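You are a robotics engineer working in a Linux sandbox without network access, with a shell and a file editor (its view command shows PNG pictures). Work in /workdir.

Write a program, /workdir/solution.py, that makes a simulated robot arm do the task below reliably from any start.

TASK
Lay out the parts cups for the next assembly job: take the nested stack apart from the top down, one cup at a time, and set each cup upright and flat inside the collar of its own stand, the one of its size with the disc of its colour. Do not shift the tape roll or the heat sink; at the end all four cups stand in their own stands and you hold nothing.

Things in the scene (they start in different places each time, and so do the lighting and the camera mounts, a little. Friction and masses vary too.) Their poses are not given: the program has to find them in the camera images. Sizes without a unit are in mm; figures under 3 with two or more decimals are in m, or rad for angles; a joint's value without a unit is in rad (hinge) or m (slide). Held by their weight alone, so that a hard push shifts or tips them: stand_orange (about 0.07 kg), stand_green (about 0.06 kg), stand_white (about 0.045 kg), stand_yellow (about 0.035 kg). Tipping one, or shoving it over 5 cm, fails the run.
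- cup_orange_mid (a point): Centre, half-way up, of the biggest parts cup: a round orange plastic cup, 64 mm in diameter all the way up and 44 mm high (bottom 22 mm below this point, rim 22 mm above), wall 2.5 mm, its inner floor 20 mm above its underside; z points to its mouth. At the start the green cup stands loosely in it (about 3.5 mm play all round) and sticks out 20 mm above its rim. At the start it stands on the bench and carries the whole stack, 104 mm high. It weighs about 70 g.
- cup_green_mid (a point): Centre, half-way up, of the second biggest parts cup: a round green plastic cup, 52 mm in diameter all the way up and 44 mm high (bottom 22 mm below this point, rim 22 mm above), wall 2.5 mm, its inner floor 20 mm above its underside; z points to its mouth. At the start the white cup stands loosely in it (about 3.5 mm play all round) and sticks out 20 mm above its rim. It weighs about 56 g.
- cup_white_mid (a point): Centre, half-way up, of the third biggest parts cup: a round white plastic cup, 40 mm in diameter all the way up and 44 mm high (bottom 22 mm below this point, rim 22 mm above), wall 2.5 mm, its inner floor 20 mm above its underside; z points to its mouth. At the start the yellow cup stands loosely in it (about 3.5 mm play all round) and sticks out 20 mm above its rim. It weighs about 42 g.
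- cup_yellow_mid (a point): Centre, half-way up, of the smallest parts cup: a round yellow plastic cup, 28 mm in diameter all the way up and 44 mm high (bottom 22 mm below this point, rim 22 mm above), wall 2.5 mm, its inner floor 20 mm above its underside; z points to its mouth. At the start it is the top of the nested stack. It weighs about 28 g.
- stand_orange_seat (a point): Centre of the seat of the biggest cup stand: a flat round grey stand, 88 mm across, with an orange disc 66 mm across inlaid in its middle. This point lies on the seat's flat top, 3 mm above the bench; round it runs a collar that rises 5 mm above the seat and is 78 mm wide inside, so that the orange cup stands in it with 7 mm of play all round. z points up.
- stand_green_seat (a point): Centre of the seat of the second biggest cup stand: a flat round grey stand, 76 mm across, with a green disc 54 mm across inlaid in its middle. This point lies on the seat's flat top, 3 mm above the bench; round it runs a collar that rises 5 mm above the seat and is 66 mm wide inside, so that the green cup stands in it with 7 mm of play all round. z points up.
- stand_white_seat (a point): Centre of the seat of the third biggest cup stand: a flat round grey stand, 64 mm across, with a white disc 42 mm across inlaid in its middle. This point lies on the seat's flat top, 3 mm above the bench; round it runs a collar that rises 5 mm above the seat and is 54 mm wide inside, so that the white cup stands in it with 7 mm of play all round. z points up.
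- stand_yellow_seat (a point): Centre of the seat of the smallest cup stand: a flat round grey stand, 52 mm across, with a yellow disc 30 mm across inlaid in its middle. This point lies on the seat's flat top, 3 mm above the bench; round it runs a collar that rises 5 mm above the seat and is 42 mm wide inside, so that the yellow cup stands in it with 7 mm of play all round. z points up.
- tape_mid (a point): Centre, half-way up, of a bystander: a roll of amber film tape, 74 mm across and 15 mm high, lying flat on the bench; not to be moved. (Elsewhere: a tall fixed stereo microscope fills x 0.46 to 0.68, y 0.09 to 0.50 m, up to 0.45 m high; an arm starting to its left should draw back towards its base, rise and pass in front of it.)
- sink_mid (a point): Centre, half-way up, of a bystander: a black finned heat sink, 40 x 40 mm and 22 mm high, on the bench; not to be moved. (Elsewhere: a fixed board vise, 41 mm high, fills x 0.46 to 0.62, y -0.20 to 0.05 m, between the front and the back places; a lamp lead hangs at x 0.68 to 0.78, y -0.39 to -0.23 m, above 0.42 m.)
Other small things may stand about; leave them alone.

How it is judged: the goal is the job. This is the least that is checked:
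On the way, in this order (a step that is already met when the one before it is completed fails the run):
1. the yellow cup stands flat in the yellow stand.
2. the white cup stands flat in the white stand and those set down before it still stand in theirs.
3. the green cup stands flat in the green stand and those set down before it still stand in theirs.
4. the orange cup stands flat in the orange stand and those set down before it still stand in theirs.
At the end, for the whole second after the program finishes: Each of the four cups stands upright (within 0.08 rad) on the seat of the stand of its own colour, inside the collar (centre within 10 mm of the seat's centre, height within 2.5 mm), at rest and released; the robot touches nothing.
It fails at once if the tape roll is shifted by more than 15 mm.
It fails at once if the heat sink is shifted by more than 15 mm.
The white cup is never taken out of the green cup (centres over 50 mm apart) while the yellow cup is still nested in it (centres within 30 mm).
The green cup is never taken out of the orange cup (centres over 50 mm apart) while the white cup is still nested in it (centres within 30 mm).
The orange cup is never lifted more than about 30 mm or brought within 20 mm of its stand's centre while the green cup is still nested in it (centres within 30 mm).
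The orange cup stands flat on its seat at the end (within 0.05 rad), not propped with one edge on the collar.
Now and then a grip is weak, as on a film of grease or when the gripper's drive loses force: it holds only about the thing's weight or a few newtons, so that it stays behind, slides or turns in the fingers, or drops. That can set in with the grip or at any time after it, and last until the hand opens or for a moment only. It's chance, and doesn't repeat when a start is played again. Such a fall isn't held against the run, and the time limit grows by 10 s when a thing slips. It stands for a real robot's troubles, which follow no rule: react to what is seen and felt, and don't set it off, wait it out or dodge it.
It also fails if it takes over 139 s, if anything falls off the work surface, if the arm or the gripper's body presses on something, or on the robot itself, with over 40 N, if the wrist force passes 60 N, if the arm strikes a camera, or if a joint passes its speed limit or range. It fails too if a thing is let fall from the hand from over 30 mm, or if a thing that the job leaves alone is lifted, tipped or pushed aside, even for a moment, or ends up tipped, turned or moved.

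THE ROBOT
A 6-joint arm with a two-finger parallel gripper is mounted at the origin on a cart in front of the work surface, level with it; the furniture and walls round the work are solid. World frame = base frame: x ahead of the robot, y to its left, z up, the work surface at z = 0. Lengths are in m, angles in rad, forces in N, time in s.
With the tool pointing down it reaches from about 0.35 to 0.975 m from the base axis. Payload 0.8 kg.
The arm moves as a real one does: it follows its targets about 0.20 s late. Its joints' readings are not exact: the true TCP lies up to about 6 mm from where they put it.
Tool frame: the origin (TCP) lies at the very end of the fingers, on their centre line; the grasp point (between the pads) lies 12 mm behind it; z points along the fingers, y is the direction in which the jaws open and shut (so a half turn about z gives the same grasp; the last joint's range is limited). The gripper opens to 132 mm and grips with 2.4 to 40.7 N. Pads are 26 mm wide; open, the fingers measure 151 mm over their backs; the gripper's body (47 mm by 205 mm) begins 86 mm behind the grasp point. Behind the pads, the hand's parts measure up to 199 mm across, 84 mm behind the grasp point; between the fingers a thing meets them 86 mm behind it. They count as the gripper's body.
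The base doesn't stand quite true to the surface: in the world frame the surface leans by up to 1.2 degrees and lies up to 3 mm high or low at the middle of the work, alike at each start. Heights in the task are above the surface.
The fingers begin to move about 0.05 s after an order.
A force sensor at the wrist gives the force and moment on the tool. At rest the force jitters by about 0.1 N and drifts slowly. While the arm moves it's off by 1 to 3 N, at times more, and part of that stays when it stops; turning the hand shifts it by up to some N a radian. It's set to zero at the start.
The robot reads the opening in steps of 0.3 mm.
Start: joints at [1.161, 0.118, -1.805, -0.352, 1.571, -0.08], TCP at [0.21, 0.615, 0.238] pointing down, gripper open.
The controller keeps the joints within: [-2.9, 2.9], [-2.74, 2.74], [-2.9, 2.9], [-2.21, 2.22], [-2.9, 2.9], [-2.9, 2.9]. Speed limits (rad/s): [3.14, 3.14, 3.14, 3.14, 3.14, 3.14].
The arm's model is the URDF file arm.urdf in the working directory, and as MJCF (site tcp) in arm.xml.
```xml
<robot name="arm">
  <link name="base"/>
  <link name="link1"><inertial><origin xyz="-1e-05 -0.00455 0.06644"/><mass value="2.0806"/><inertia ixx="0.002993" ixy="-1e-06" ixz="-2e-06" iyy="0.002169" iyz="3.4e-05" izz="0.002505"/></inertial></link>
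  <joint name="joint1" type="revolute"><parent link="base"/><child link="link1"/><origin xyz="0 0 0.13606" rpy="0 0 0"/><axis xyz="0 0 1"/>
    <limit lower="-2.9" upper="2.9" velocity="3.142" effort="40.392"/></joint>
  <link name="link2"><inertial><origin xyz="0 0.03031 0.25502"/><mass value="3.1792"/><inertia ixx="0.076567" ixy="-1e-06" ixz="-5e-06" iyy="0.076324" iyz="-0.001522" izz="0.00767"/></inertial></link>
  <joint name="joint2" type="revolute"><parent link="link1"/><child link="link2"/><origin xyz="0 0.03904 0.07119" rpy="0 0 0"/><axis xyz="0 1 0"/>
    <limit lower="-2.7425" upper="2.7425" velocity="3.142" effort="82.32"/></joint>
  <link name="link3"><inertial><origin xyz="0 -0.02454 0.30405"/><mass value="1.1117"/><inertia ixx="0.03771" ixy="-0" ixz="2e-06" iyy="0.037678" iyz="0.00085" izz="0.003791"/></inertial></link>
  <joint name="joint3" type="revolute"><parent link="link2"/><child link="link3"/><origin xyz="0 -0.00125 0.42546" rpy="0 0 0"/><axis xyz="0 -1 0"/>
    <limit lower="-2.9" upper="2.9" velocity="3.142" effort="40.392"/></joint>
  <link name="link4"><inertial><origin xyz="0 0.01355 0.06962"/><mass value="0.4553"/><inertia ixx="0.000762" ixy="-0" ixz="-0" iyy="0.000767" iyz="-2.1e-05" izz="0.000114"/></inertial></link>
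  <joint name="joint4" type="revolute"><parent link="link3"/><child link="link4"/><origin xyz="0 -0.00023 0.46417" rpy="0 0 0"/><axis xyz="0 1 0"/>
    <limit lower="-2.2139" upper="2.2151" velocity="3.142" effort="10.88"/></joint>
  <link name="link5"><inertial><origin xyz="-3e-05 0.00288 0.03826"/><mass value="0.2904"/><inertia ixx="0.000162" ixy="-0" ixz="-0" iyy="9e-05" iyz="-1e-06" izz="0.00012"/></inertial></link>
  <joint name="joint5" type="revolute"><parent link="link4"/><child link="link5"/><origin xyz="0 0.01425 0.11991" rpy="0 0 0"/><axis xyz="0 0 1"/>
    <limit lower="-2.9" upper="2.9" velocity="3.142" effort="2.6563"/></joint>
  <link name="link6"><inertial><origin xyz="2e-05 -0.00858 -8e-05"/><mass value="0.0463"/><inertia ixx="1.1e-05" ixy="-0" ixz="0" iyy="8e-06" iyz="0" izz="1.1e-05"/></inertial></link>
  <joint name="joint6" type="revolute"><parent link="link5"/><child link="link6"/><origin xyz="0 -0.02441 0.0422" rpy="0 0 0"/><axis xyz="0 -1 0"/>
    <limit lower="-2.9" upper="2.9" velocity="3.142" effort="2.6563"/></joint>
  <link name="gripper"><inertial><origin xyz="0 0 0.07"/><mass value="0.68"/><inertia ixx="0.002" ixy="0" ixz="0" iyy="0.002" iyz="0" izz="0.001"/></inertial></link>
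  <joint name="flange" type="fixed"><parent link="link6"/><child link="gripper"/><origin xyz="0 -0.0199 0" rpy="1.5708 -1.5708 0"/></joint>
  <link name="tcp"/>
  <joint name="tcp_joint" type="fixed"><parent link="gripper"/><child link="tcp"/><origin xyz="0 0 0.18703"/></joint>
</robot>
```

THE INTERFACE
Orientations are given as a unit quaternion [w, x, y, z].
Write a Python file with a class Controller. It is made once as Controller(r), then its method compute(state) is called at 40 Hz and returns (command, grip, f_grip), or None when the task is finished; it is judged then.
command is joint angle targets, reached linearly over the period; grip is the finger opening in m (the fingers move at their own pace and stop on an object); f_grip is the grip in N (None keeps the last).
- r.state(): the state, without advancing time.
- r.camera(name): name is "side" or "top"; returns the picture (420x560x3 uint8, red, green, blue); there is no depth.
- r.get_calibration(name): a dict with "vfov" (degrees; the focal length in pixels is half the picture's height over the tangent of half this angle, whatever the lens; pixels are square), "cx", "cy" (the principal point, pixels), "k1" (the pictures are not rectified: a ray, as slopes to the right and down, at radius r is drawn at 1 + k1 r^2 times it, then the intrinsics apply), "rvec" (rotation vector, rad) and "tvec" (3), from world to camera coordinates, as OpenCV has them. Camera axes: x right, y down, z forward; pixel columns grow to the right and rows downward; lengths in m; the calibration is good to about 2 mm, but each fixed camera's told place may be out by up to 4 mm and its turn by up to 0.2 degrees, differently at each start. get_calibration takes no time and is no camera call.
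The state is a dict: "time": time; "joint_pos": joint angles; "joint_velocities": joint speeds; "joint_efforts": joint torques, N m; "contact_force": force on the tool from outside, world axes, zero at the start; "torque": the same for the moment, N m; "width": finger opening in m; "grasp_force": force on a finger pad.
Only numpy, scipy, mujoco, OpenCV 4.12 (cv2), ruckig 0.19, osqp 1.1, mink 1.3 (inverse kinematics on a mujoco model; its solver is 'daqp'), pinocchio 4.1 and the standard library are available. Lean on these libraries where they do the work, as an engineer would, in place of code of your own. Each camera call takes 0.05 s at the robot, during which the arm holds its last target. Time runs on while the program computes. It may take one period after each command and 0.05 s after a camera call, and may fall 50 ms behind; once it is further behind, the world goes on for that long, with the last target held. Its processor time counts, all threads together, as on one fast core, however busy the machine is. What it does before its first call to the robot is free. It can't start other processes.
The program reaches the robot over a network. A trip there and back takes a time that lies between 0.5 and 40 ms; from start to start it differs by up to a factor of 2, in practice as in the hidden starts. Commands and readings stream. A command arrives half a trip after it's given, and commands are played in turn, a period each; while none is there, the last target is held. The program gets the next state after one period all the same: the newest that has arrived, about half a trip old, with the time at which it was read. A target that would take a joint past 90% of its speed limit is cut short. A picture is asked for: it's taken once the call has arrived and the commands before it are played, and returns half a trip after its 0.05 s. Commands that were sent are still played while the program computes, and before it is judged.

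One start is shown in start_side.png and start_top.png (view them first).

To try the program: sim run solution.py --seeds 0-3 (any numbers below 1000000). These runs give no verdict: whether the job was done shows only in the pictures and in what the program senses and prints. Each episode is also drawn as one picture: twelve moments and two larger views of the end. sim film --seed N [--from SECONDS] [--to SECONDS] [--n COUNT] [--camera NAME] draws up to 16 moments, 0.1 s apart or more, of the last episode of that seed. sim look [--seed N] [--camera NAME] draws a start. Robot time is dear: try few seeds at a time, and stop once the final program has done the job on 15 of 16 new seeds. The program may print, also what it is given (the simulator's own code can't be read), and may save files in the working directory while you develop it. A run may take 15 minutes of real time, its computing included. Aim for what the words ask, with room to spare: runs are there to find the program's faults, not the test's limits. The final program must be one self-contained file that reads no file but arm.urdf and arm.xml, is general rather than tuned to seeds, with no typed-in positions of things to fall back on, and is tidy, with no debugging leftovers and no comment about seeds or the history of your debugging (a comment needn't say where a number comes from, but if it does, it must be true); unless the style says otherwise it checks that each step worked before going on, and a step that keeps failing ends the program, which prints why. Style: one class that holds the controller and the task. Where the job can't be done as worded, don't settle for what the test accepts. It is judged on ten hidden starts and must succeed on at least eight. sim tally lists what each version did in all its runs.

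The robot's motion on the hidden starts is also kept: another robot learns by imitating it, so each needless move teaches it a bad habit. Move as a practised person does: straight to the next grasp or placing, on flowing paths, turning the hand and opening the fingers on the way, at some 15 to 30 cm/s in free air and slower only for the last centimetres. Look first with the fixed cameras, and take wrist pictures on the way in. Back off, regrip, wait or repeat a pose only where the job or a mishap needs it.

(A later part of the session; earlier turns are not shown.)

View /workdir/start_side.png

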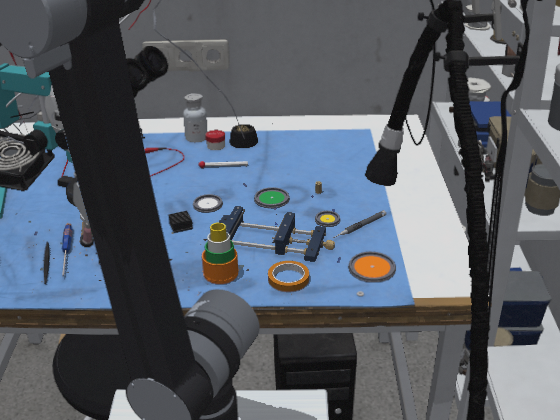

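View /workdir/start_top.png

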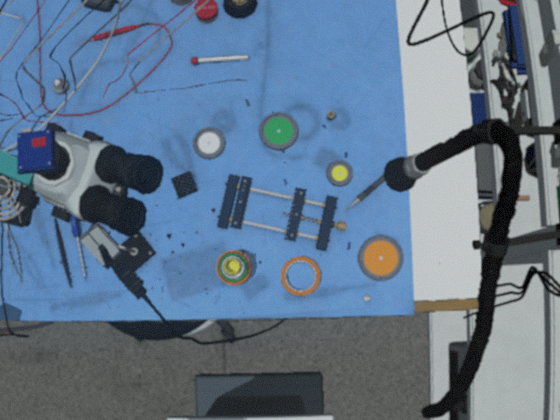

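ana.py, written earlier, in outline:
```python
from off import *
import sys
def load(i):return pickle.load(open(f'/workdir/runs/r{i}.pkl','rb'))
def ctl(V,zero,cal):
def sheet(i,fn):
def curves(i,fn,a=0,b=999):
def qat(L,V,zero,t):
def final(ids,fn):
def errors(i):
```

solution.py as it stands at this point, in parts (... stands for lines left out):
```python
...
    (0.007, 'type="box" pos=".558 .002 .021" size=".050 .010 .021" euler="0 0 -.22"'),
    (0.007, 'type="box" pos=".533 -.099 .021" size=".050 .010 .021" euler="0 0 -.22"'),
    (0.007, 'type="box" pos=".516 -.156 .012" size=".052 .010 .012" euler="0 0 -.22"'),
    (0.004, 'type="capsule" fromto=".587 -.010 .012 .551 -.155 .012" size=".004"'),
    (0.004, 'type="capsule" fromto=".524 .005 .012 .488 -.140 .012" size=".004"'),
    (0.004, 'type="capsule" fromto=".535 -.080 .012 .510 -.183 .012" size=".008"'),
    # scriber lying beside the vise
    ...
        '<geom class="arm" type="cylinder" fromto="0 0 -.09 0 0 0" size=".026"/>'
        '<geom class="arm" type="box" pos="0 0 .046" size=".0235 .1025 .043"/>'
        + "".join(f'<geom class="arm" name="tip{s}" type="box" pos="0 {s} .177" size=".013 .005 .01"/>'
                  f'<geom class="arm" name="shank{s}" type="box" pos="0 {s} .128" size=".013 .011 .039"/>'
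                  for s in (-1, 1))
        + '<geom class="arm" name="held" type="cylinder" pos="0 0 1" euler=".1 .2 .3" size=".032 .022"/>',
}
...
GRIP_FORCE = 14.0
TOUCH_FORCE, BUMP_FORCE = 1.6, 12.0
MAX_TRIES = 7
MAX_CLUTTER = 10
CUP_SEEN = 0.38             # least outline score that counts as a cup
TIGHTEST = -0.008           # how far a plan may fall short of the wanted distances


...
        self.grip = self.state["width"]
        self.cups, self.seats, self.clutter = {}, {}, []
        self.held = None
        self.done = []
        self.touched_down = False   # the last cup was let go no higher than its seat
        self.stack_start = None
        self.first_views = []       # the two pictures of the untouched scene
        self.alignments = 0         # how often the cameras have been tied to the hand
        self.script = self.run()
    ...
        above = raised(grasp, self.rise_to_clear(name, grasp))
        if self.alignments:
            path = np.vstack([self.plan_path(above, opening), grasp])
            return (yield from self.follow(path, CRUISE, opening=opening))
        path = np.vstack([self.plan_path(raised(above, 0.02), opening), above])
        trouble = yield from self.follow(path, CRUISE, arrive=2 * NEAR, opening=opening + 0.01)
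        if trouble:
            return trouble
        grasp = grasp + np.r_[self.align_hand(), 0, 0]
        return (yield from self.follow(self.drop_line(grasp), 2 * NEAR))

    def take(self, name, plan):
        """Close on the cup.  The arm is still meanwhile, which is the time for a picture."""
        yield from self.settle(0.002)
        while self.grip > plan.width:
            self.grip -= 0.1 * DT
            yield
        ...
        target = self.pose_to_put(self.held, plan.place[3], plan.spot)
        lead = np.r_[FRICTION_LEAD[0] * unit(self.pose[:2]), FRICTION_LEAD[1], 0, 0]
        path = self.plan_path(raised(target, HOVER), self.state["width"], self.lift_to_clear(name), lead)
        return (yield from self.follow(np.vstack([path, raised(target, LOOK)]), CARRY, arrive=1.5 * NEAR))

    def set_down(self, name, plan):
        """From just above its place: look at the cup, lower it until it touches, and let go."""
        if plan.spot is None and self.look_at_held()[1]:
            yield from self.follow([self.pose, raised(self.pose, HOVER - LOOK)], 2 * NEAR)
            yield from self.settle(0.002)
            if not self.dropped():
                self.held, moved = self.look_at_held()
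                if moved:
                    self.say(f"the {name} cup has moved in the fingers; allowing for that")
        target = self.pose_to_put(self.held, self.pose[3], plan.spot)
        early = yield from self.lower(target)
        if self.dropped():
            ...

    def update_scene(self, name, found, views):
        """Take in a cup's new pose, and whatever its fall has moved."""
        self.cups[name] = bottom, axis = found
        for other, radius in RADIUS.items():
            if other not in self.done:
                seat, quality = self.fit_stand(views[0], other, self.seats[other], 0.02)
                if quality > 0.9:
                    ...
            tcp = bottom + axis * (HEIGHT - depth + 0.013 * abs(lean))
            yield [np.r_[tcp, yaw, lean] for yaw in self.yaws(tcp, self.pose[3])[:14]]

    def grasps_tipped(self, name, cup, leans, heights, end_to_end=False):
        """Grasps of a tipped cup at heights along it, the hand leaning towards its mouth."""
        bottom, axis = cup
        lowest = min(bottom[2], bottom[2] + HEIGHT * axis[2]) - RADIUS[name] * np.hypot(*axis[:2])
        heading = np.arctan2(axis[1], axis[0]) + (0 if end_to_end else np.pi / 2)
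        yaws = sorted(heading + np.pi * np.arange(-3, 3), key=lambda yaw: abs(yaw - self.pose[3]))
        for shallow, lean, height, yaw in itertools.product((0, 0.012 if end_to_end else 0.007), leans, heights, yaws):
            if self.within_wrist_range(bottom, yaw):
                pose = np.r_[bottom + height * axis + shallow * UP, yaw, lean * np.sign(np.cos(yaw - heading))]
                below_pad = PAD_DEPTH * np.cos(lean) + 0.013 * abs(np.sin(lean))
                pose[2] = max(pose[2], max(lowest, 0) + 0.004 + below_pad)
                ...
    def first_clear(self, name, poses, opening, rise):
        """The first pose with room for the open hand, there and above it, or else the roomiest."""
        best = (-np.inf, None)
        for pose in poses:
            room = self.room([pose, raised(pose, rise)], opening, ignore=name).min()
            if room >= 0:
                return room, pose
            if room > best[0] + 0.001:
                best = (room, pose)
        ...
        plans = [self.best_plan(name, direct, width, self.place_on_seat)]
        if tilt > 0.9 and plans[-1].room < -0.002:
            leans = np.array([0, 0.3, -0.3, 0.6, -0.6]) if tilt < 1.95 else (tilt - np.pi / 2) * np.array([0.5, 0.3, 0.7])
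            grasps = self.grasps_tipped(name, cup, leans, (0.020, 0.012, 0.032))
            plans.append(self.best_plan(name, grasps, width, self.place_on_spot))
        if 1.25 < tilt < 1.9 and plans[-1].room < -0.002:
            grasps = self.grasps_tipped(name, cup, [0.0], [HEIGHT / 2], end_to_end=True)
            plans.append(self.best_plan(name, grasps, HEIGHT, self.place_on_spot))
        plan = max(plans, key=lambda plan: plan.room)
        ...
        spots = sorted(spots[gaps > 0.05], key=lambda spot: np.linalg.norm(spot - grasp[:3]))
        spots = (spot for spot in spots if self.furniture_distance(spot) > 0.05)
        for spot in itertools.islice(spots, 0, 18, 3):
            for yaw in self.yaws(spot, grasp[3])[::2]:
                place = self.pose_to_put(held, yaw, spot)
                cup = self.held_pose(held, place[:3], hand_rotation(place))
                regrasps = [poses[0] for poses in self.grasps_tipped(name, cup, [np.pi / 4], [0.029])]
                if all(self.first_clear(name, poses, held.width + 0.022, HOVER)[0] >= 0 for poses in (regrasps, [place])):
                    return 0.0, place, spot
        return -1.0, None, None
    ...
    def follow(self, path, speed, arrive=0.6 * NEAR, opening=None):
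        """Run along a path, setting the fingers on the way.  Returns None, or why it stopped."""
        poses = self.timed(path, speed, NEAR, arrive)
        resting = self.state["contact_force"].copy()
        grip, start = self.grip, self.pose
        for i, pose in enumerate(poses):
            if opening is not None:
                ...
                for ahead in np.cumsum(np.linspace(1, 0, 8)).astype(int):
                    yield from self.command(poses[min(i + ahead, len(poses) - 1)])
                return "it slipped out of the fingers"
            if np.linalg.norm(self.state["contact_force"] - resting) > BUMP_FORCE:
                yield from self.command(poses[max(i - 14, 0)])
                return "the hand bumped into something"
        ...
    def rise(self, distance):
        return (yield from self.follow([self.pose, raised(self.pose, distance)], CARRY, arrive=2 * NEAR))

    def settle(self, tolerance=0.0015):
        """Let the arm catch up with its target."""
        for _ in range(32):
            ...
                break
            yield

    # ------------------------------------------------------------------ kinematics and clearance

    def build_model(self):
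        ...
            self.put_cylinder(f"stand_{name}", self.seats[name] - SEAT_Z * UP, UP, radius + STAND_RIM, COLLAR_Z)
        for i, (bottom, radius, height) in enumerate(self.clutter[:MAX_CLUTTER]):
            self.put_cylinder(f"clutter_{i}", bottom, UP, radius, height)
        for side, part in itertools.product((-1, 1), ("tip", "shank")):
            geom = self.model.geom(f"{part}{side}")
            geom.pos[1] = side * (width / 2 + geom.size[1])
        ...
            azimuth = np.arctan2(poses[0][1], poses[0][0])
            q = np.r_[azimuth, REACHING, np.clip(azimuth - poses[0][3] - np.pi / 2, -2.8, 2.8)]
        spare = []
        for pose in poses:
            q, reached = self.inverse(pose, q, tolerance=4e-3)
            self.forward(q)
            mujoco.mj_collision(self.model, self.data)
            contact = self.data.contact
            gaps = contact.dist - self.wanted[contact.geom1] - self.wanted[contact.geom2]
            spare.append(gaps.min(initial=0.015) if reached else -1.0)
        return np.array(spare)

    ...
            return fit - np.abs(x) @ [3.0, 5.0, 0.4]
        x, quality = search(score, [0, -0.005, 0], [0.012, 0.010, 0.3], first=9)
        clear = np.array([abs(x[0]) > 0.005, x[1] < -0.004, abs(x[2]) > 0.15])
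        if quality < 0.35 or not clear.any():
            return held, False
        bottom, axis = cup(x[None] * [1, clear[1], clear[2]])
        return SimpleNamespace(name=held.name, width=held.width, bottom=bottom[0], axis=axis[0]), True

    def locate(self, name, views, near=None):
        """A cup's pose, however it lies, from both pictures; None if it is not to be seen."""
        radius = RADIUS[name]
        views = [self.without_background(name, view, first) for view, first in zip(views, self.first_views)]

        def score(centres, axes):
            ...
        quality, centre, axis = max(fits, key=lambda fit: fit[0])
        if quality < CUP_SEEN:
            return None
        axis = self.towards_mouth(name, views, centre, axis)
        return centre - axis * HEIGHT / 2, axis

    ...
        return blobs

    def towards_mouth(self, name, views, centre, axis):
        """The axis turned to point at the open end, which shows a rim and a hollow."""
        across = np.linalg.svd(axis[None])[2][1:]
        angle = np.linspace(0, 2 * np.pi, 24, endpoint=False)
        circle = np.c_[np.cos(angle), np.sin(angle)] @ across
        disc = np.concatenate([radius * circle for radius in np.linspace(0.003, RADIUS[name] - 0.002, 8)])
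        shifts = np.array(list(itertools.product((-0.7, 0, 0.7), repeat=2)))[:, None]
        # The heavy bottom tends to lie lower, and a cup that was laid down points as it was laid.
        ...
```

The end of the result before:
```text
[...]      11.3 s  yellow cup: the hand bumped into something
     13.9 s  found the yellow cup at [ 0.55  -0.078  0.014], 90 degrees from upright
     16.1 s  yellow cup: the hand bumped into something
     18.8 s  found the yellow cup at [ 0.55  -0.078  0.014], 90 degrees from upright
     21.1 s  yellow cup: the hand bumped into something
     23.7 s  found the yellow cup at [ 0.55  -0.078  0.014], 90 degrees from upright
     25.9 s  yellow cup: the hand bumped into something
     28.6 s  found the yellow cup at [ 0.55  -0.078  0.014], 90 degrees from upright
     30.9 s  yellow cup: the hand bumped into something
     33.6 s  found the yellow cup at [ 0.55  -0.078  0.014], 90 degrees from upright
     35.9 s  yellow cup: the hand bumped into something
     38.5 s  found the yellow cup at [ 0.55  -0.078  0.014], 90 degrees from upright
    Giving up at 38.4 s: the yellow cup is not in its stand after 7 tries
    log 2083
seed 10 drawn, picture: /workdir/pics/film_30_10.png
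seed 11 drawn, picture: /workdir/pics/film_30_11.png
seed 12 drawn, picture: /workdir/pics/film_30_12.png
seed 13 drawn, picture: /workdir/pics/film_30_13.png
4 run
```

```bash
cd /workdir; python -c "
from ana import *
surveys([2086,2083,2085],'a.png');final([2082,2086,2085,2083],'b.png');curves(2083,'c.png',8,14)
L,VV,zero,cal=load(2083)
for l in L:
    if 10.9<l[0]['time']<11.6:print(round(l[0]['time'],2),l[1].round(3),l[3].round(3),l[0]['contact_force'].round(1),round(l[0]['width'],3))
" | grep -v mouth
```

View /workdir/a.png

View /workdir/b.png

```text
2086 9.2 yellow [ 0.594 -0.159  0.001] [-0.07  0.04  1.  ] [0.82 0.87]
2086 22.8 white [ 0.452 -0.255  0.022] [-0.08 -0.97  0.22] [0.61 0.69]
2086 33.7 white [ 0.796 -0.125  0.019] [-0.82 -0.57 -0.  ] [0.81 0.9 ]
2086 44.7 white [ 0.455 -0.26   0.003] [0. 0. 1.] [0.21 0.65]
2086 51.6 green [ 0.535 -0.065  0.025] [0.29 0.96 0.  ] [0.8  0.91]
2086 61.2 green [ 0.741 -0.011  0.025] [0.82 0.57 0.  ] [0.73 0.9 ]
2086 72.3 green [ 0.698 -0.069  0.003] [0. 0. 1.] [0.56 0.83]
2086 79.1 orange [0.441 0.023 0.001] [ 0.   -0.04  1.  ] [0.92 0.83]
2083 8.4 yellow [ 0.55  -0.078  0.014] [-0.06  1.    0.  ] [0.79 0.95]
2083 11.4333 none
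2083 13.8 yellow [ 0.55  -0.078  0.014] [-0.08  1.    0.  ] [0.79 0.95]
2083 16.325 none
2083 18.6 yellow [ 0.55  -0.078  0.014] [-0.06  1.    0.  ] [0.79 0.95]
2083 21.225 none
2083 23.5 yellow [ 0.55  -0.078  0.014] [-0.08  1.    0.  ] [0.79 0.95]
2083 26.1167 none
2083 28.4 yellow [ 0.55  -0.078  0.014] [-0.06  1.    0.  ] [0.79 0.95]
2083 31.05 none
2083 33.4 yellow [ 0.55  -0.078  0.014] [-0.08  1.    0.  ] [0.79 0.95]
2083 36.025 none
2083 38.4 yellow [ 0.55  -0.078  0.014] [-0.08  1.    0.  ] [0.79 0.95]
2085 10.3 yellow [0.654 0.024 0.014] [-0.33  0.94  0.02] [0.86 0.78]
2085 22.0 yellow [0.751 0.085 0.014] [ 0.26 -0.96  0.04] [0.83 0.93]
2085 35.5 yellow [0.681 0.051 0.004] [0.   0.07 1.  ] [0.81 0.86]
2085 43.7 white [ 0.688 -0.138  0.02 ] [ 0.83 -0.56  0.02] [0.68 0.85]
2085 57.3 white [ 0.695 -0.074  0.003] [0. 0. 1.] [0.43 0.78]
2085 65.2 green [ 0.608 -0.19   0.004] [ 0.02 -0.02  1.  ] [0.73 0.86]
2085 78.1 orange [0.431 0.024 0.005] [0.02 0.06 1.  ] [0.9  0.77]
10.91 [ 0.549 -0.058  0.014  0.061  0.   ] [ 0.555 -0.054  0.037] [0.9 0.3 0.4] 0.05
10.93 [ 0.549 -0.058  0.013  0.061  0.   ] [ 0.555 -0.054  0.035] [0.3 0.1 0.6] 0.05
10.96 [ 0.549 -0.058  0.012  0.061  0.   ] [ 0.554 -0.053  0.032] [0.  0.3 0.1] 0.05
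10.98 [ 0.549 -0.058  0.01   0.061  0.   ] [ 0.554 -0.053  0.03 ] [ 0.2 -0.1 -0.3] 0.05
11.01 [ 0.549 -0.058  0.009  0.061  0.   ] [ 0.553 -0.053  0.027] [-0.   0.4 -0.5] 0.05
11.03 [ 0.549 -0.058  0.008  0.061  0.   ] [ 0.553 -0.053  0.025] [ 0.1  0.5 -0.3] 0.05
11.06 [ 0.549 -0.058  0.007  0.061  0.   ] [ 0.552 -0.053  0.023] [0.2 0.8 0. ] 0.05
11.08 [ 0.549 -0.058  0.007  0.061  0.   ] [ 0.552 -0.053  0.021] [-0.1  0.9  0.3] 0.05
11.11 [ 0.549 -0.058  0.006  0.061  0.   ] [ 0.552 -0.053  0.019] [ 0.1  0.2 -0. ] 0.05
11.13 [ 0.549 -0.058  0.005  0.061  0.   ] [ 0.551 -0.053  0.017] [ 0.3  0.  -0.2] 0.05
11.16 [ 0.549 -0.058  0.004  0.061  0.   ] [ 0.551 -0.054  0.016] [ 0.5 -0.1 -0.3] 0.05
11.18 [ 0.549 -0.058  0.004  0.061  0.   ] [ 0.551 -0.054  0.014] [ 0.5 -0.2 -0.4] 0.05
11.21 [ 0.549 -0.058  0.004  0.061  0.   ] [ 0.551 -0.054  0.014] [-5.   0.7  8.8] 0.05
11.23 [ 0.549 -0.058  0.017  0.061  0.   ] [ 0.551 -0.054  0.013] [-10.2   1.7  13.7] 0.05
11.26 [ 0.549 -0.058  0.017  0.061  0.   ] [ 0.551 -0.055  0.013] [-16.2   1.9  22.5] 0.05
11.28 [ 0.549 -0.058  0.017  0.061  0.   ] [ 0.551 -0.055  0.013] [-18.    2.5  24.6] 0.05
11.31 [ 0.549 -0.058  0.018  0.061  0.   ] [ 0.552 -0.055  0.013] [-20.    2.8  27. ] 0.05
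11.33 [ 0.549 -0.058  0.018  0.061  0.   ] [ 0.552 -0.055  0.013] [-19.1   2.5  25.7] 0.05
11.36 [ 0.549 -0.058  0.02   0.061  0.   ] [ 0.552 -0.055  0.013] [-15.5   1.9  20.4] 0.05
11.38 [ 0.549 -0.058  0.021  0.061  0.   ] [ 0.551 -0.054  0.013] [-10.6   1.6  15.1] 0.05
11.41 [ 0.549 -0.058  0.017  0.061  0.   ] [ 0.551 -0.054  0.013] [-6.8  1.4 10.7] 0.05
11.43 [ 0.549 -0.058  0.017  0.061  0.   ] [ 0.549 -0.055  0.014] [-3.1  1.   6.3] 0.05
```

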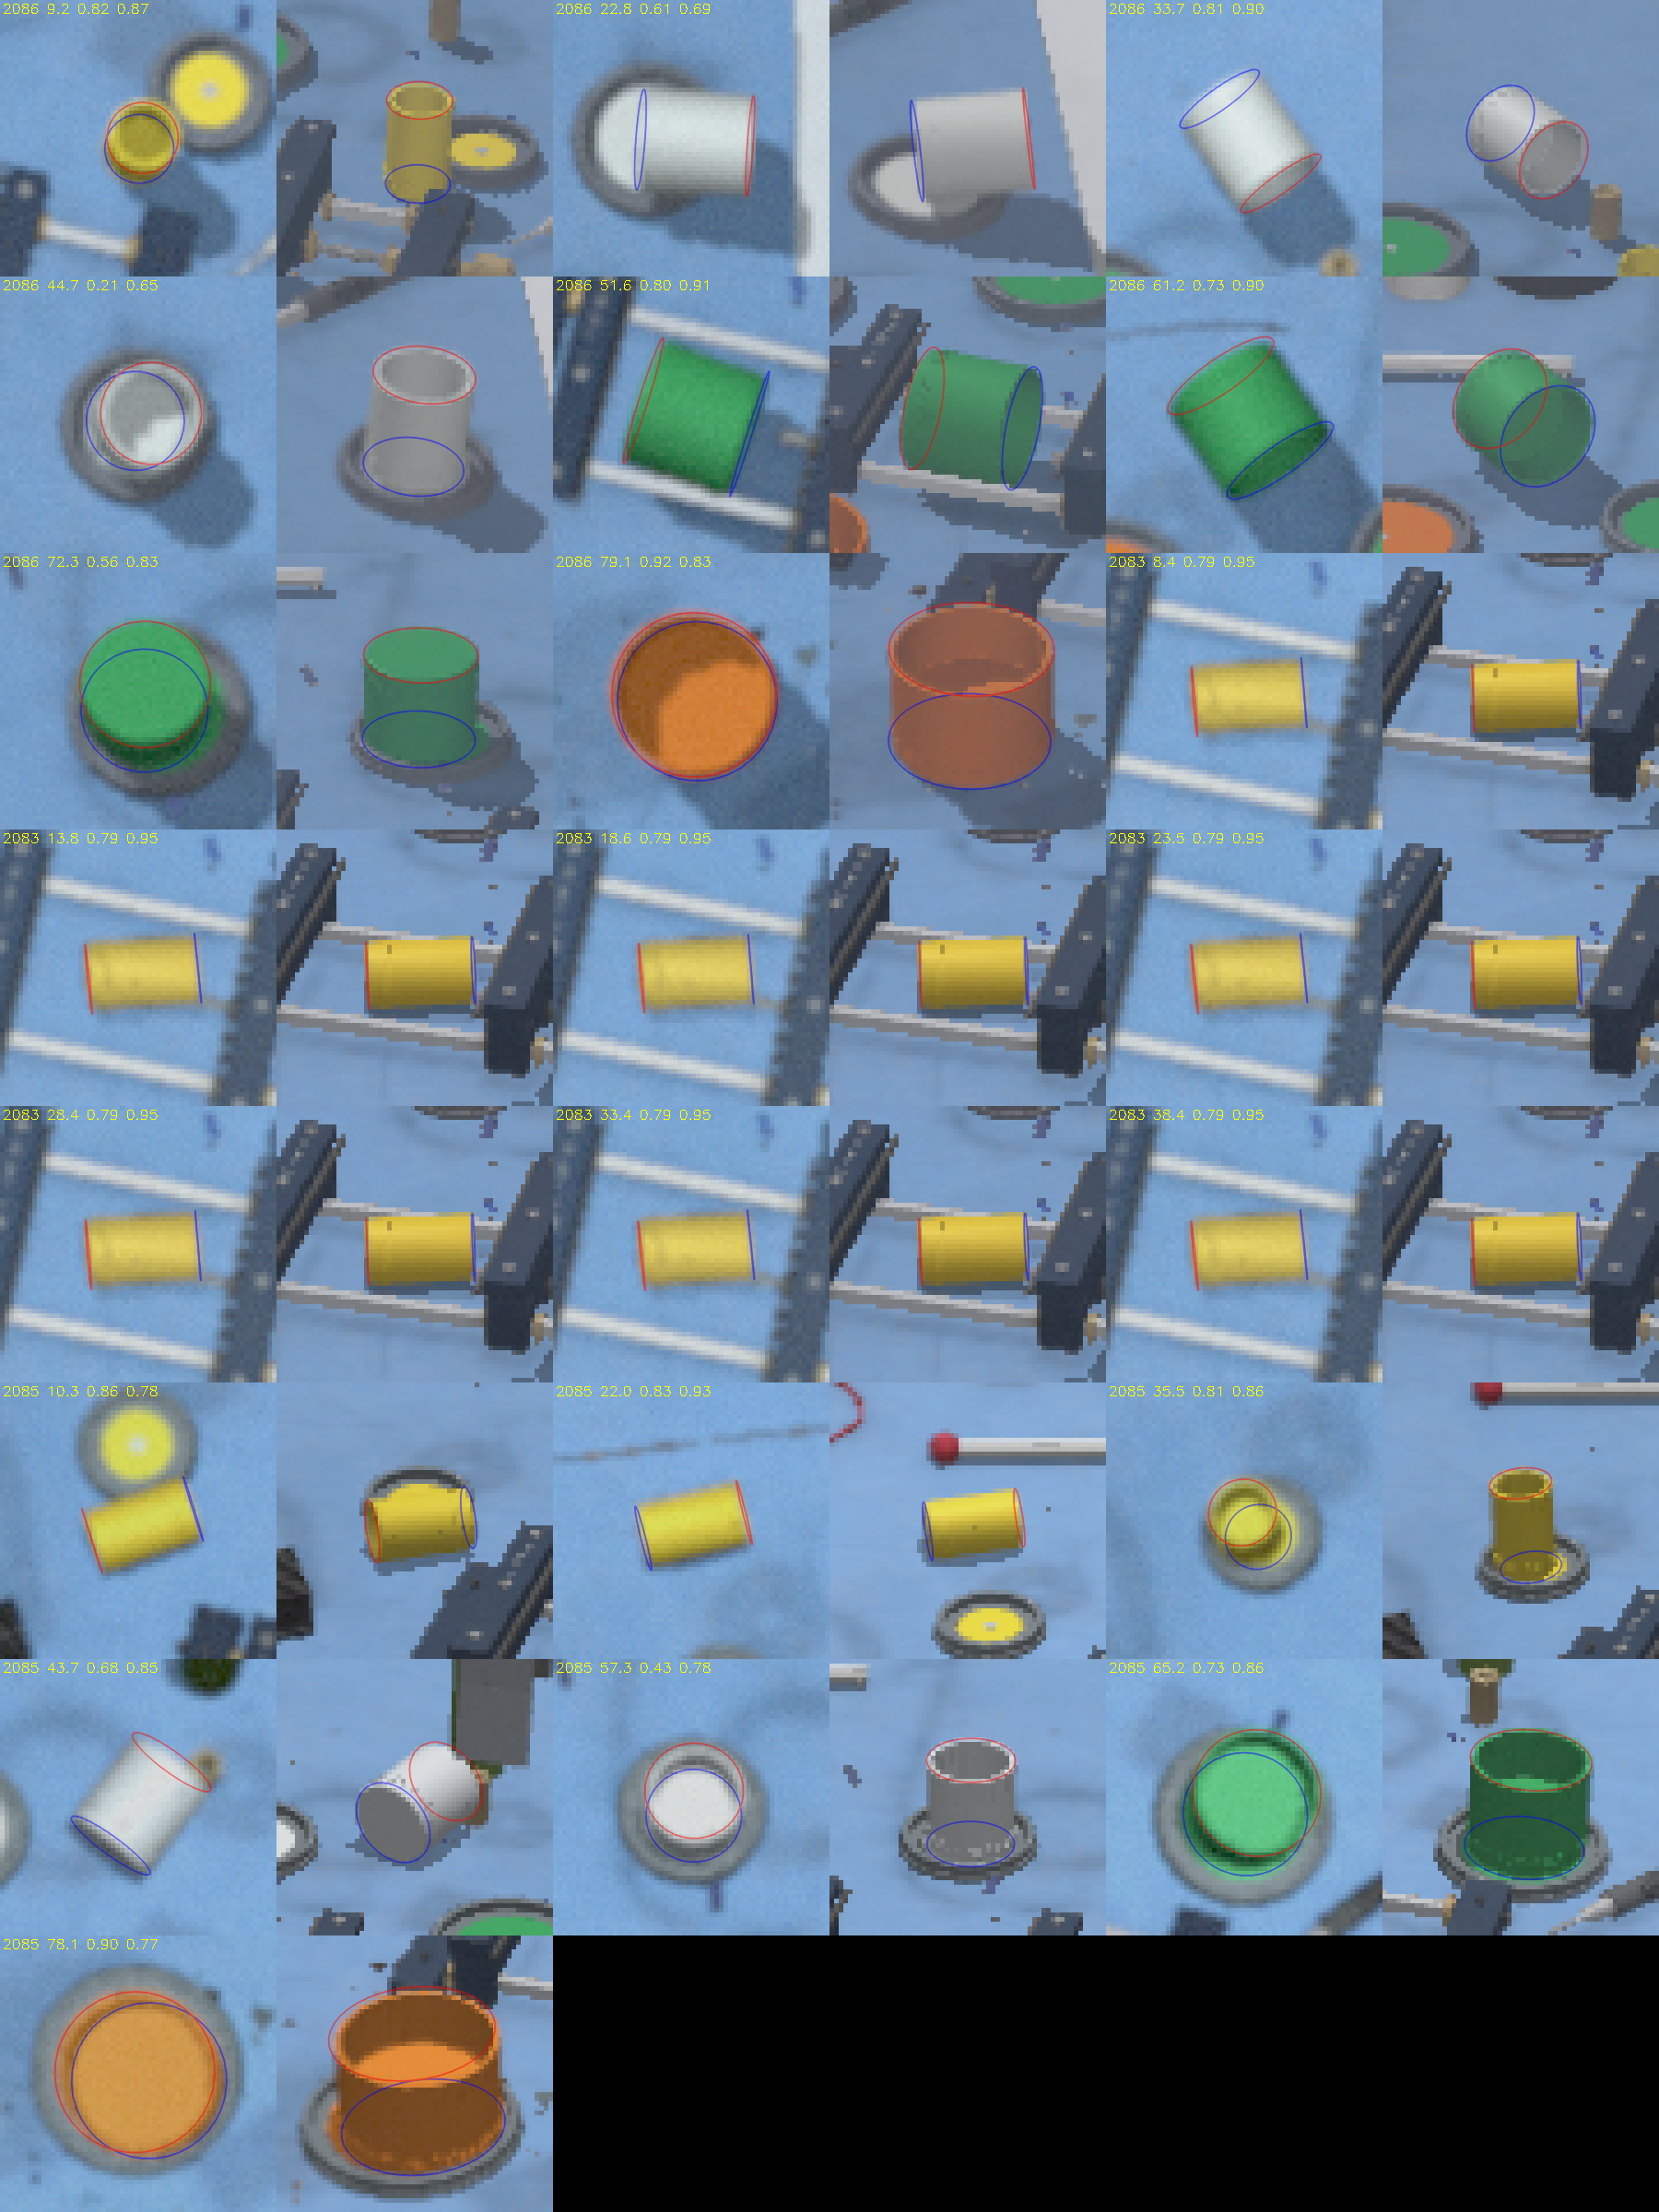

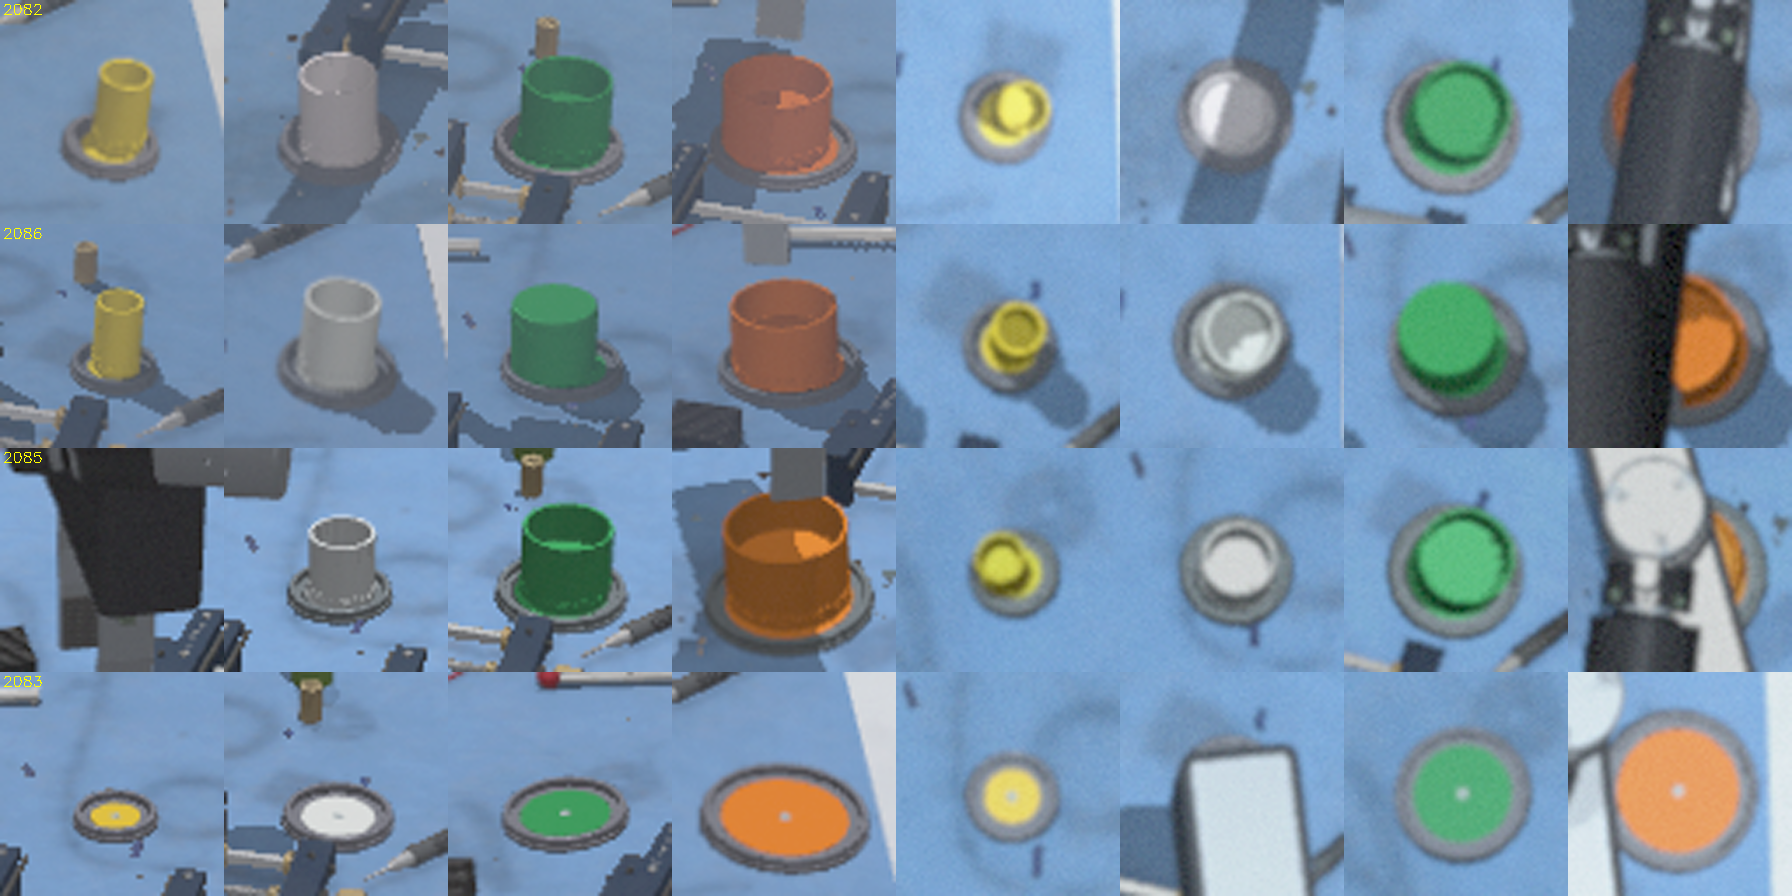

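```bash
cd /workdir; cat > mouth.py <<'E'
from ana import *
import itertools
S.print=lambda *a:None
tiles=[]
for i in[1866,1868,1867,1869,2082,2086,2085]+[int(a) for a in sys.argv[1:]]:
    L,VV,zero,cal=load(i);last=-9;lastpos=0
    for A,B in zip(VV[2:],VV[3:]):
        if A['name']=='top' and B['name']=='side' and B['before']['time']-A['before']['time']<.15 and A['before']['time']-last>2:
            last=A['before']['time'];c,side=ctl(B,zero,cal);top=ctl(A,zero,cal)[1];top.camera=c.cameras['top']
            c.first_views=[ctl(V,zero,cal)[1] for V in VV[:2]];c.stack_start=VV[2]['cups']['orange'][0];n=c.next_cup();f=c.locate(n,[top,side])
            if f is None or np.linalg.norm(f[0]-lastpos)<.005:continue
            lastpos=f[0];centre=c.middle(*f);axis=f[1];across=np.linalg.svd(axis[None])[2][1:];an=np.linspace(0,2*np.pi,24,endpoint=False);cir=np.c_[np.cos(an),np.sin(an)]@across
            for vn,v in(('t',top),('s',side)):
                fa=S.unit(v.camera.centre-centre)@axis
                if abs(fa)<.3:continue
                e=centre+np.sign(fa)*axis*.022;o=[]
                for m,p in((.002,7),(.002,18),(.003,10)):
                    disc=np.concatenate([r*cir for r in np.sqrt(np.linspace(.02,1,8))*(S.RADIUS[n]-m)]);px=c.project(v.camera,e+disc)+np.array(list(itertools.product((-1,-.5,0,.5,1),repeat=2)))[:,None]
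                    g=v.image.astype(np.float32).mean(-1);sh=np.where(c.sample(v.maps[n],px)>.5,c.sample(g,px),np.nan);lo,mid,hi=np.nanpercentile(sh,[p,50,100-p],axis=1);o.append(np.nanmin((hi-lo)/mid))
                u=(c.project(v.camera,e)-20).astype(int);im=v.image[u[1]:u[1]+40,u[0]:u[0]+40,::-1].astype(float);im=np.clip((im-np.nanmedian(sh))*2.2+128,0,255).astype(np.uint8)
                im=cv2.resize(im,None,fx=4.5,fy=4.5,interpolation=cv2.INTER_NEAREST);im[:30]=0
                cv2.putText(im,'%d %.0f %s %.2f'%(i,last,vn,abs(fa)),(2,12),0,.45,(0,255,255));cv2.putText(im,'%.2f %.2f %.2f'%tuple(o),(2,26),0,.45,(255,255,255));tiles.append(im)
while len(tiles)%10:tiles.append(0*tiles[0])
cv2.imwrite('a.png',np.vstack([np.hstack(tiles[k:k+10]) for k in range(0,len(tiles),10)]))
E
python mouth.py 2>&1 | tail -3
```

View /workdir/a.png

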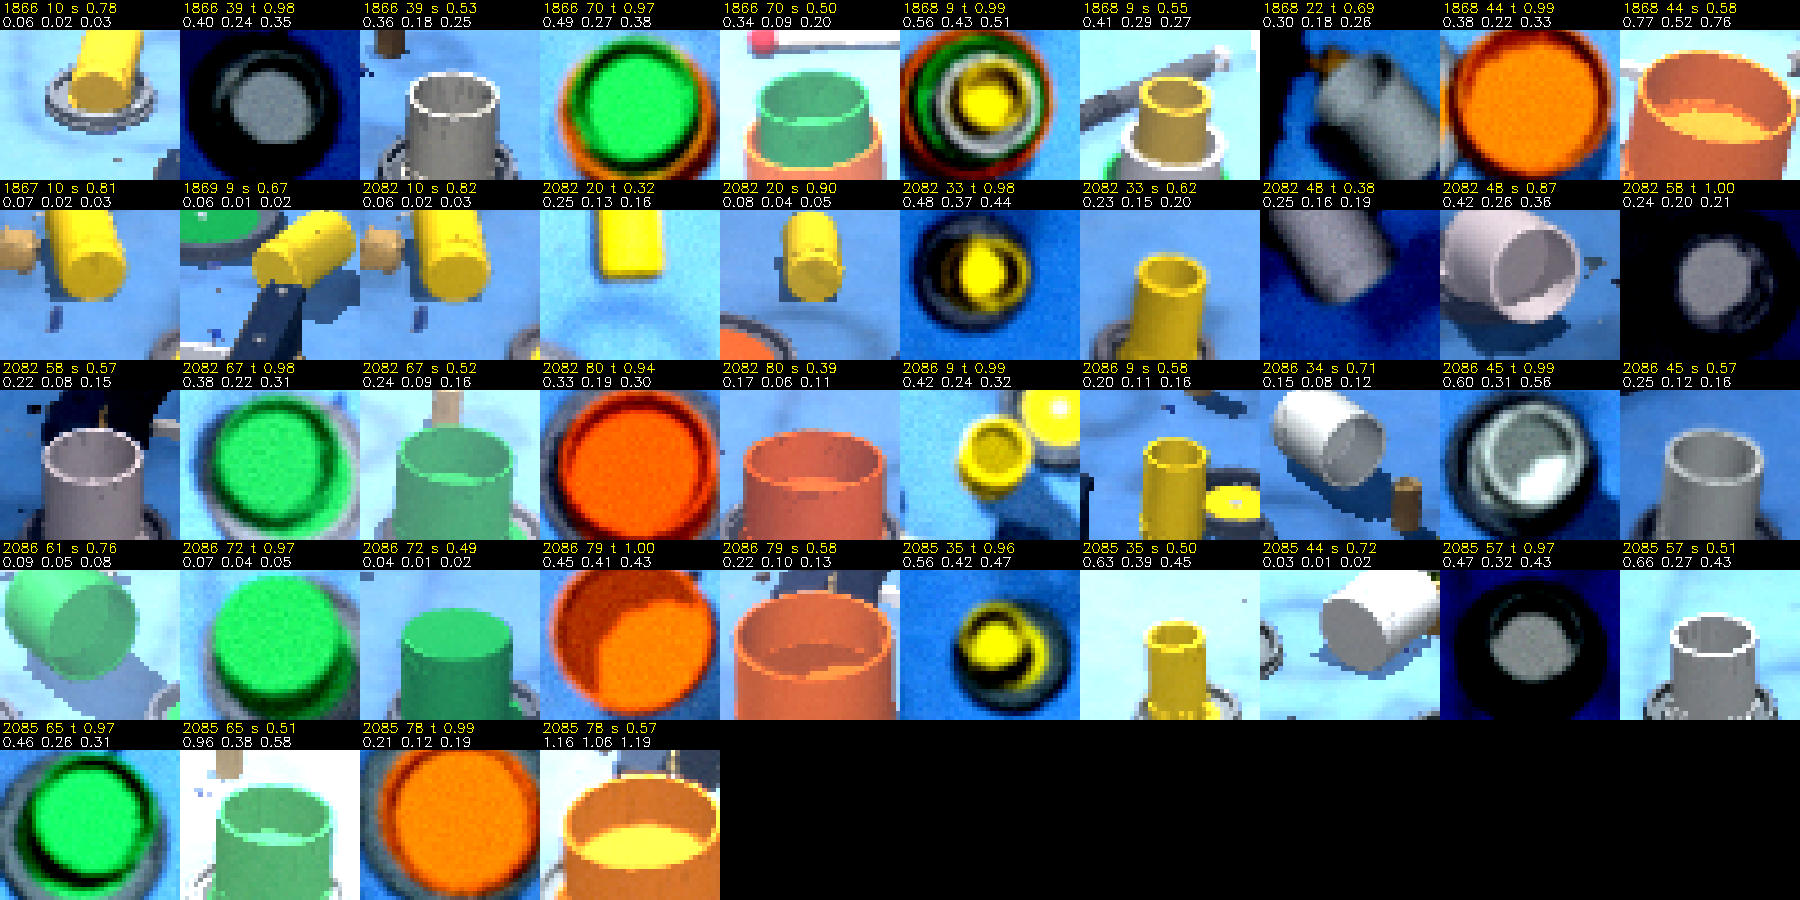

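```bash
cd /workdir; python - <<'E'
exec(open('patch.py').read())
i=s.index("        disc = np.concatenate([radius * circle")
s=s[:i]+'''        disc = np.concatenate([share * (RADIUS[name] - 0.003) * circle for share in np.sqrt(np.linspace(0.02, 1, 8))])
        shifts = np.array(list(itertools.product(np.linspace(-1, 1, 5), repeat=2)))[:, None]
        # With no end in sight: the heavy bottom tends to lie lower, and a cup points as it was laid.
        bottom, expected = self.cups[name]
        laid_here = np.linalg.norm(self.middle(bottom, expected) - centre) < 0.03 and expected[2] < 0.5
        evidence = 0.3 * axis[2] + 0.15 * (axis @ expected) * laid_here
        for view, (least_facing, plain) in zip(views, PLAIN_END):
            facing = unit(view.camera.centre - centre) @ axis
            pixels = self.project(view.camera, centre + np.sign(facing) * axis * HEIGHT / 2 + disc) + shifts
            on_cup = self.sample(view.maps[name], pixels) > 0.5
            if abs(facing) > least_facing and on_cup.mean(axis=1).min() > 0.4:
                shade = np.where(on_cup, self.sample(view.image.astype(np.float32), pixels).mean(-1), np.nan)
                low, mid, high = np.nanpercentile(shade, [10, 50, 90], axis=1)
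                unevenness = ((high - low) / mid).min()
                evidence += facing * np.clip(np.log2(unevenness / plain + 1e-3), -1.5, 1.5)
        return axis if evidence >= 0 else -axis
'''
rep('which shows a rim and a hollow."""','which is unevenly shaded where the underside is plain."""')
rep("MAX_CLUTTER = 10\n","MAX_CLUTTER = 10\nPLAIN_END = ((0.55, 0.11), (0.35, 0.06))    # top, side: least cosine to see an end, most unevenness of a closed one\n")
rep('''        views = [self.without_background(name, view, first) for''','''        whole_views = views
        views = [self.without_background(name, view, first) for''')
rep("self.towards_mouth(name, views,","self.towards_mouth(name, whole_views,")
# clearance
rep('''            spare.append(gaps.min(initial=0.015) if reached else -1.0)''','''            touching = contact.dist < 0.0005     # the depth of an overlap is not to be relied on
            spare.append((gaps - 0.02 * touching).min(initial=0.015) if reached else -1.0)''')
rep('''.587 -.010 .012 .551 -.155 .012''','''.587 -.010 .010 .551 -.155 .010''');rep('''.524 .005 .012 .488 -.140 .012''','''.524 .005 .010 .488 -.140 .010''')
rep('''                  f'<geom class="arm" name="shank{s}" type="box" pos="0 {s} .128" size=".013 .011 .039"/>'
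''','''                  f'<geom class="arm" name="shank{s}" type="box" pos="0 {s} .157" size=".013 .0075 .01"/>'
                  f'<geom class="arm" name="root{s}" type="box" pos="0 {s} .118" size=".013 .012 .029"/>'
''')
rep('("tip", "shank")','("tip", "shank", "root")')
rep("leans, heights, end_to_end=False):","leans, heights, skews=(0.0,), end_to_end=False):")
rep('''        yaws = sorted(heading + np.pi * np.arange(-3, 3), key=lambda yaw: abs(yaw - self.pose[3]))
        for shallow, lean, height, yaw in itertools.product((0, 0.012 if end_to_end else 0.007), leans, heights, yaws):
            if self.within_wrist_range(bottom, yaw):
                pose = np.r_[bottom + height * axis + shallow * UP, yaw,''','''        yaws = [yaw for yaw in heading + np.pi * np.arange(-3, 3) if self.within_wrist_range(bottom, yaw)]
        yaws.sort(key=lambda yaw: abs(yaw - self.pose[3]))
        shallows = (0, 0.012 if end_to_end else 0.007)
        for skew, shallow, lean, height, yaw in itertools.product(skews, shallows, leans, heights, yaws):
            if self.within_wrist_range(bottom, yaw + skew):
                pose = np.r_[bottom + height * axis + shallow * UP, yaw + skew,''')
rep("leans, (0.020, 0.012, 0.032))","leans, (0.020, 0.010, 0.034), (0, 0.25, -0.25))")
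rep("[0.0], [HEIGHT / 2], end_to_end=True)","[0.0], [HEIGHT / 2], (0, 0.2, -0.2), end_to_end=True)")
rep('''        for pose in poses:
            room = self.room([pose, raised(pose, rise)]''','''        for pose in poses:
            if any(np.all(np.abs(pose - bad) < [0.005, 0.005, 0.005, 0.15, 0.15]) for bad in self.blocked):
                continue
            room = self.room([pose, raised(pose, rise)]''')
rep("        self.done = []\n","        self.done = []\n        self.blocked = []           # grasp poses that the hand could not get to\n        self.fallen = set()         # cups that have had to be searched for\n")
rep('''            return (yield from self.follow(path, CRUISE, opening=opening))
        path = np.vstack([self.plan_path(raised(above, 0.02), opening), above])
        trouble = yield from self.follow(path, CRUISE, arrive=2 * NEAR, opening=opening + 0.01)
        if trouble:
            return trouble
        grasp = grasp + np.r_[self.align_hand(), 0, 0]
        return (yield from self.follow(self.drop_line(grasp), 2 * NEAR))
''','''            arrive = 0.2 * NEAR if name in self.fallen else 0.6 * NEAR
            trouble = yield from self.follow(path, CRUISE, arrive, opening)
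        else:
            path = np.vstack([self.plan_path(raised(above, 0.02), opening), above])
            trouble = yield from self.follow(path, CRUISE, 2 * NEAR, opening + 0.01)
            if not trouble:
                grasp = grasp + np.r_[self.align_hand(), 0, 0]
                trouble = yield from self.follow(self.drop_line(grasp), 2 * NEAR)
        trouble = trouble or (yield from self.settle(0.002))
        if trouble:
            self.blocked.append(grasp)
        return trouble
''')
rep('''        yield from self.settle(0.002)
        while self.grip > plan.width:''','''        while self.grip > plan.width:''')
between("    def settle(","    # ------------------------------------------------------------------ kinem",'''    def settle(self, tolerance):
        """Let the arm catch up with its target.  Returns None, or why it cannot."""
        for _ in range(32):
            position = self.hand()[0]
            if np.linalg.norm(self.state["contact_force"]) > BUMP_FORCE:
                yield from self.command(np.r_[position + 0.003 * UP, self.pose[3:]])
                return "the hand bumped into something"
            if np.linalg.norm(position - self.pose[:3]) < tolerance:
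                break
            yield
        return None

''')
rep('''        resting = self.state["contact_force"].copy()
''','''        limit = max(BUMP_FORCE, np.linalg.norm(self.state["contact_force"]) + BUMP_FORCE / 2)
''')
rep('''np.linalg.norm(self.state["contact_force"] - resting) > BUMP_FORCE:''','''np.linalg.norm(self.state["contact_force"]) > limit:''')
rep('''        return (yield from self.follow(np.vstack([path, raised(target, LOOK)]), CARRY, arrive=1.5 * NEAR))''','''        if name not in self.fallen:
            path = np.vstack([path, raised(target, LOOK)])
        return (yield from self.follow(path, CARRY, 1.5 * NEAR))''')
between("        if plan.spot is None and self.look_at_held()[1]:","        target = self.pose_to_put(self.held, self.pose[3]",'''        unsure = name in self.fallen
        if not unsure and self.look_at_held()[1]:
            self.say(f"the {name} cup seems to have moved in the fingers")
            unsure = True
            yield from self.follow([self.pose, raised(self.pose, HOVER - LOOK)], 2 * NEAR)
        if unsure and plan.spot is None:
            yield from self.settle(0.002)
            self.held = self.look_at_held()[0]
''')
rep('''        if quality < 0.35 or not clear.any():''','''        if quality < 0.35:''')
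rep("axis=axis[0]), True","axis=axis[0]), clear.any()")
rep('''        self.cups[name] = bottom, axis = found
''','''        self.cups[name] = bottom, axis = found
        self.fallen.add(name)
''')
rep('''                regrasps = [poses''','''                sight = unit((spot - self.cameras["side"].centre) * [1, 1, 0])
                if abs(sight @ cup[1]) < 0.6:       # the side camera should see which end is which
                    continue
                regrasps = [poses''')
rep('''                if all(self.first_clear(name, poses''','''                if all(self.first_clear(name, poses''')
rep("self.yaws(spot, grasp[3])[::2]","self.yaws(spot, grasp[3])")
open('solution.py','w').write(s)
t=open('inject.py').read()+'''    def towards_mouth(s,n,v,c,a):
        o=Logged.towards_mouth(s,n,v,c,a)
        if WRONG and abs(o[2])<.4 and not getattr(s,'lied',0)>=2:
            s.lied=getattr(s,'lied',0)+1; print('   LIE'); return -o
        return o
'''
open('inject.py','w').write(t)
E
python - <<'E'
from ana import *
L,VV,zero,cal=load(2083);c,v=ctl(VV[-2],zero,cal);c.pose=L[-1][1];t=time.process_time()
try:print(c.plan_transfer('yellow'))
except Exception as e:print(e)
print(time.process_time()-t)
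E
(cat solution.py tail.py; echo "WINDOW=(0.8,2.0);WRONG=1"; cat inject.py) > devi.py; sim run devi.py --seeds 13-16 | grep -v 'hand \['
```

```text
there is no room for the hand round the yellow cup
0.24418367200000002
seed 13: ran (10.72 s, 0.64 s of it while the program computed)
  peaks (forces smoothed over 0.04 s; joint_speed as a share of its limit): {'wrist_N': 2.2, 'joint_speed': 0.29}
  printed:
       INJECT yellow 6.17 [0.505 0.01  0.107]
      6.8 s  yellow cup: it slipped out of the fingers
      9.1 s  found the yellow cup at [ 0.546 -0.069  0.044], 176 degrees from upright
    Giving up at 9.0 s: there is no room for the hand round the yellow cup
    log 2257
seed 14: ran (39.37 s, 16.27 s of it while the program computed)
  peaks (forces smoothed over 0.04 s; joint_speed as a share of its limit): {'wrist_N': 2.49, 'joint_speed': 0.38}
  printed:
       INJECT yellow 6.97 [0.687 0.04  0.106]
      7.6 s  yellow cup: it slipped out of the fingers
       LIE
       LIE
     10.0 s  found the yellow cup at [ 0.785 -0.044  0.014], 90 degrees from upright
       at collar [-0.  -0.4]   touch -1.0 [ 1.2 -1.2 -1.1]
     19.5 s  yellow cup: stood it up again, checking which way up it is
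     22.6 s  found the yellow cup at [ 0.617 -0.184  0.048], 176 degrees from upright
    Giving up at 22.4 s: there is no room for the hand round the yellow cup
    log 2260
seed 15: ran (15.53 s, 0.74 s of it while the program computed)
  peaks (forces smoothed over 0.04 s; joint_speed as a share of its limit): {'wrist_N': 2.15, 'joint_speed': 0.3}
  printed:
       INJECT yellow 7.49 [ 0.636 -0.125  0.086]
      8.1 s  yellow cup: it slipped out of the fingers
       LIE
       LIE
     10.3 s  found the yellow cup at [ 0.592 -0.24   0.013], 90 degrees from upright
    Giving up at 13.9 s: there is no clear path for the hand
    log 2261
seed 16: ran (46.03 s, 2.31 s of it while the program computed)
  peaks (forces smoothed over 0.04 s; joint_speed as a share of its limit): {'wrist_N': 2.35, 'joint_speed': 0.39}
  printed:
       INJECT yellow 7.42 [ 0.686 -0.077  0.068]
       held [ 8.5  0.  16.4] [ 0.16  0.   -0.99]
      7.7 s  the yellow cup seems to have moved in the fingers
       touch 36.6 [-0.5 -0.1 36.7]
      9.0 s  yellow cup: it slipped out of the fingers on the way down
       LIE
       LIE
     11.4 s  found the yellow cup at [ 0.714 -0.062  0.014], 87 degrees from upright
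       at collar [ 0.3 -0.7]   touch -1.7 [ 0.5 -0.2 -1.8]
     20.5 s  yellow cup: stood it up again, checking which way up it is
     23.4 s  the yellow cup stands in its stand
       INJECT white 27.86 [ 0.656 -0.058  0.088]
     28.5 s  white cup: it slipped out of the fingers
     30.7 s  found the white cup at [ 0.65  -0.1    0.001], 3 degrees from upright
       at collar [0.2 0.3]   touch 1.3 [ 0.8 -0.2  1.3]
     37.3 s  the white cup is set down
       INJECT green 41.46 [0.645 0.026 0.116]
     42.1 s  green cup: it slipped out of the fingers
     44.1 s  found the green cup at [0.654 0.097 0.025], 88 degrees from upright
    Giving up at 43.9 s: there is no room for the hand round the green cup
    log 2263
seed 13 drawn, picture: /workdir/pics/film_34_13.png
seed 14 drawn, picture: /workdir/pics/film_34_14.png
seed 15 drawn, picture: /workdir/pics/film_34_15.png
seed 16 drawn, picture: /workdir/pics/film_34_16.png
4 run
```

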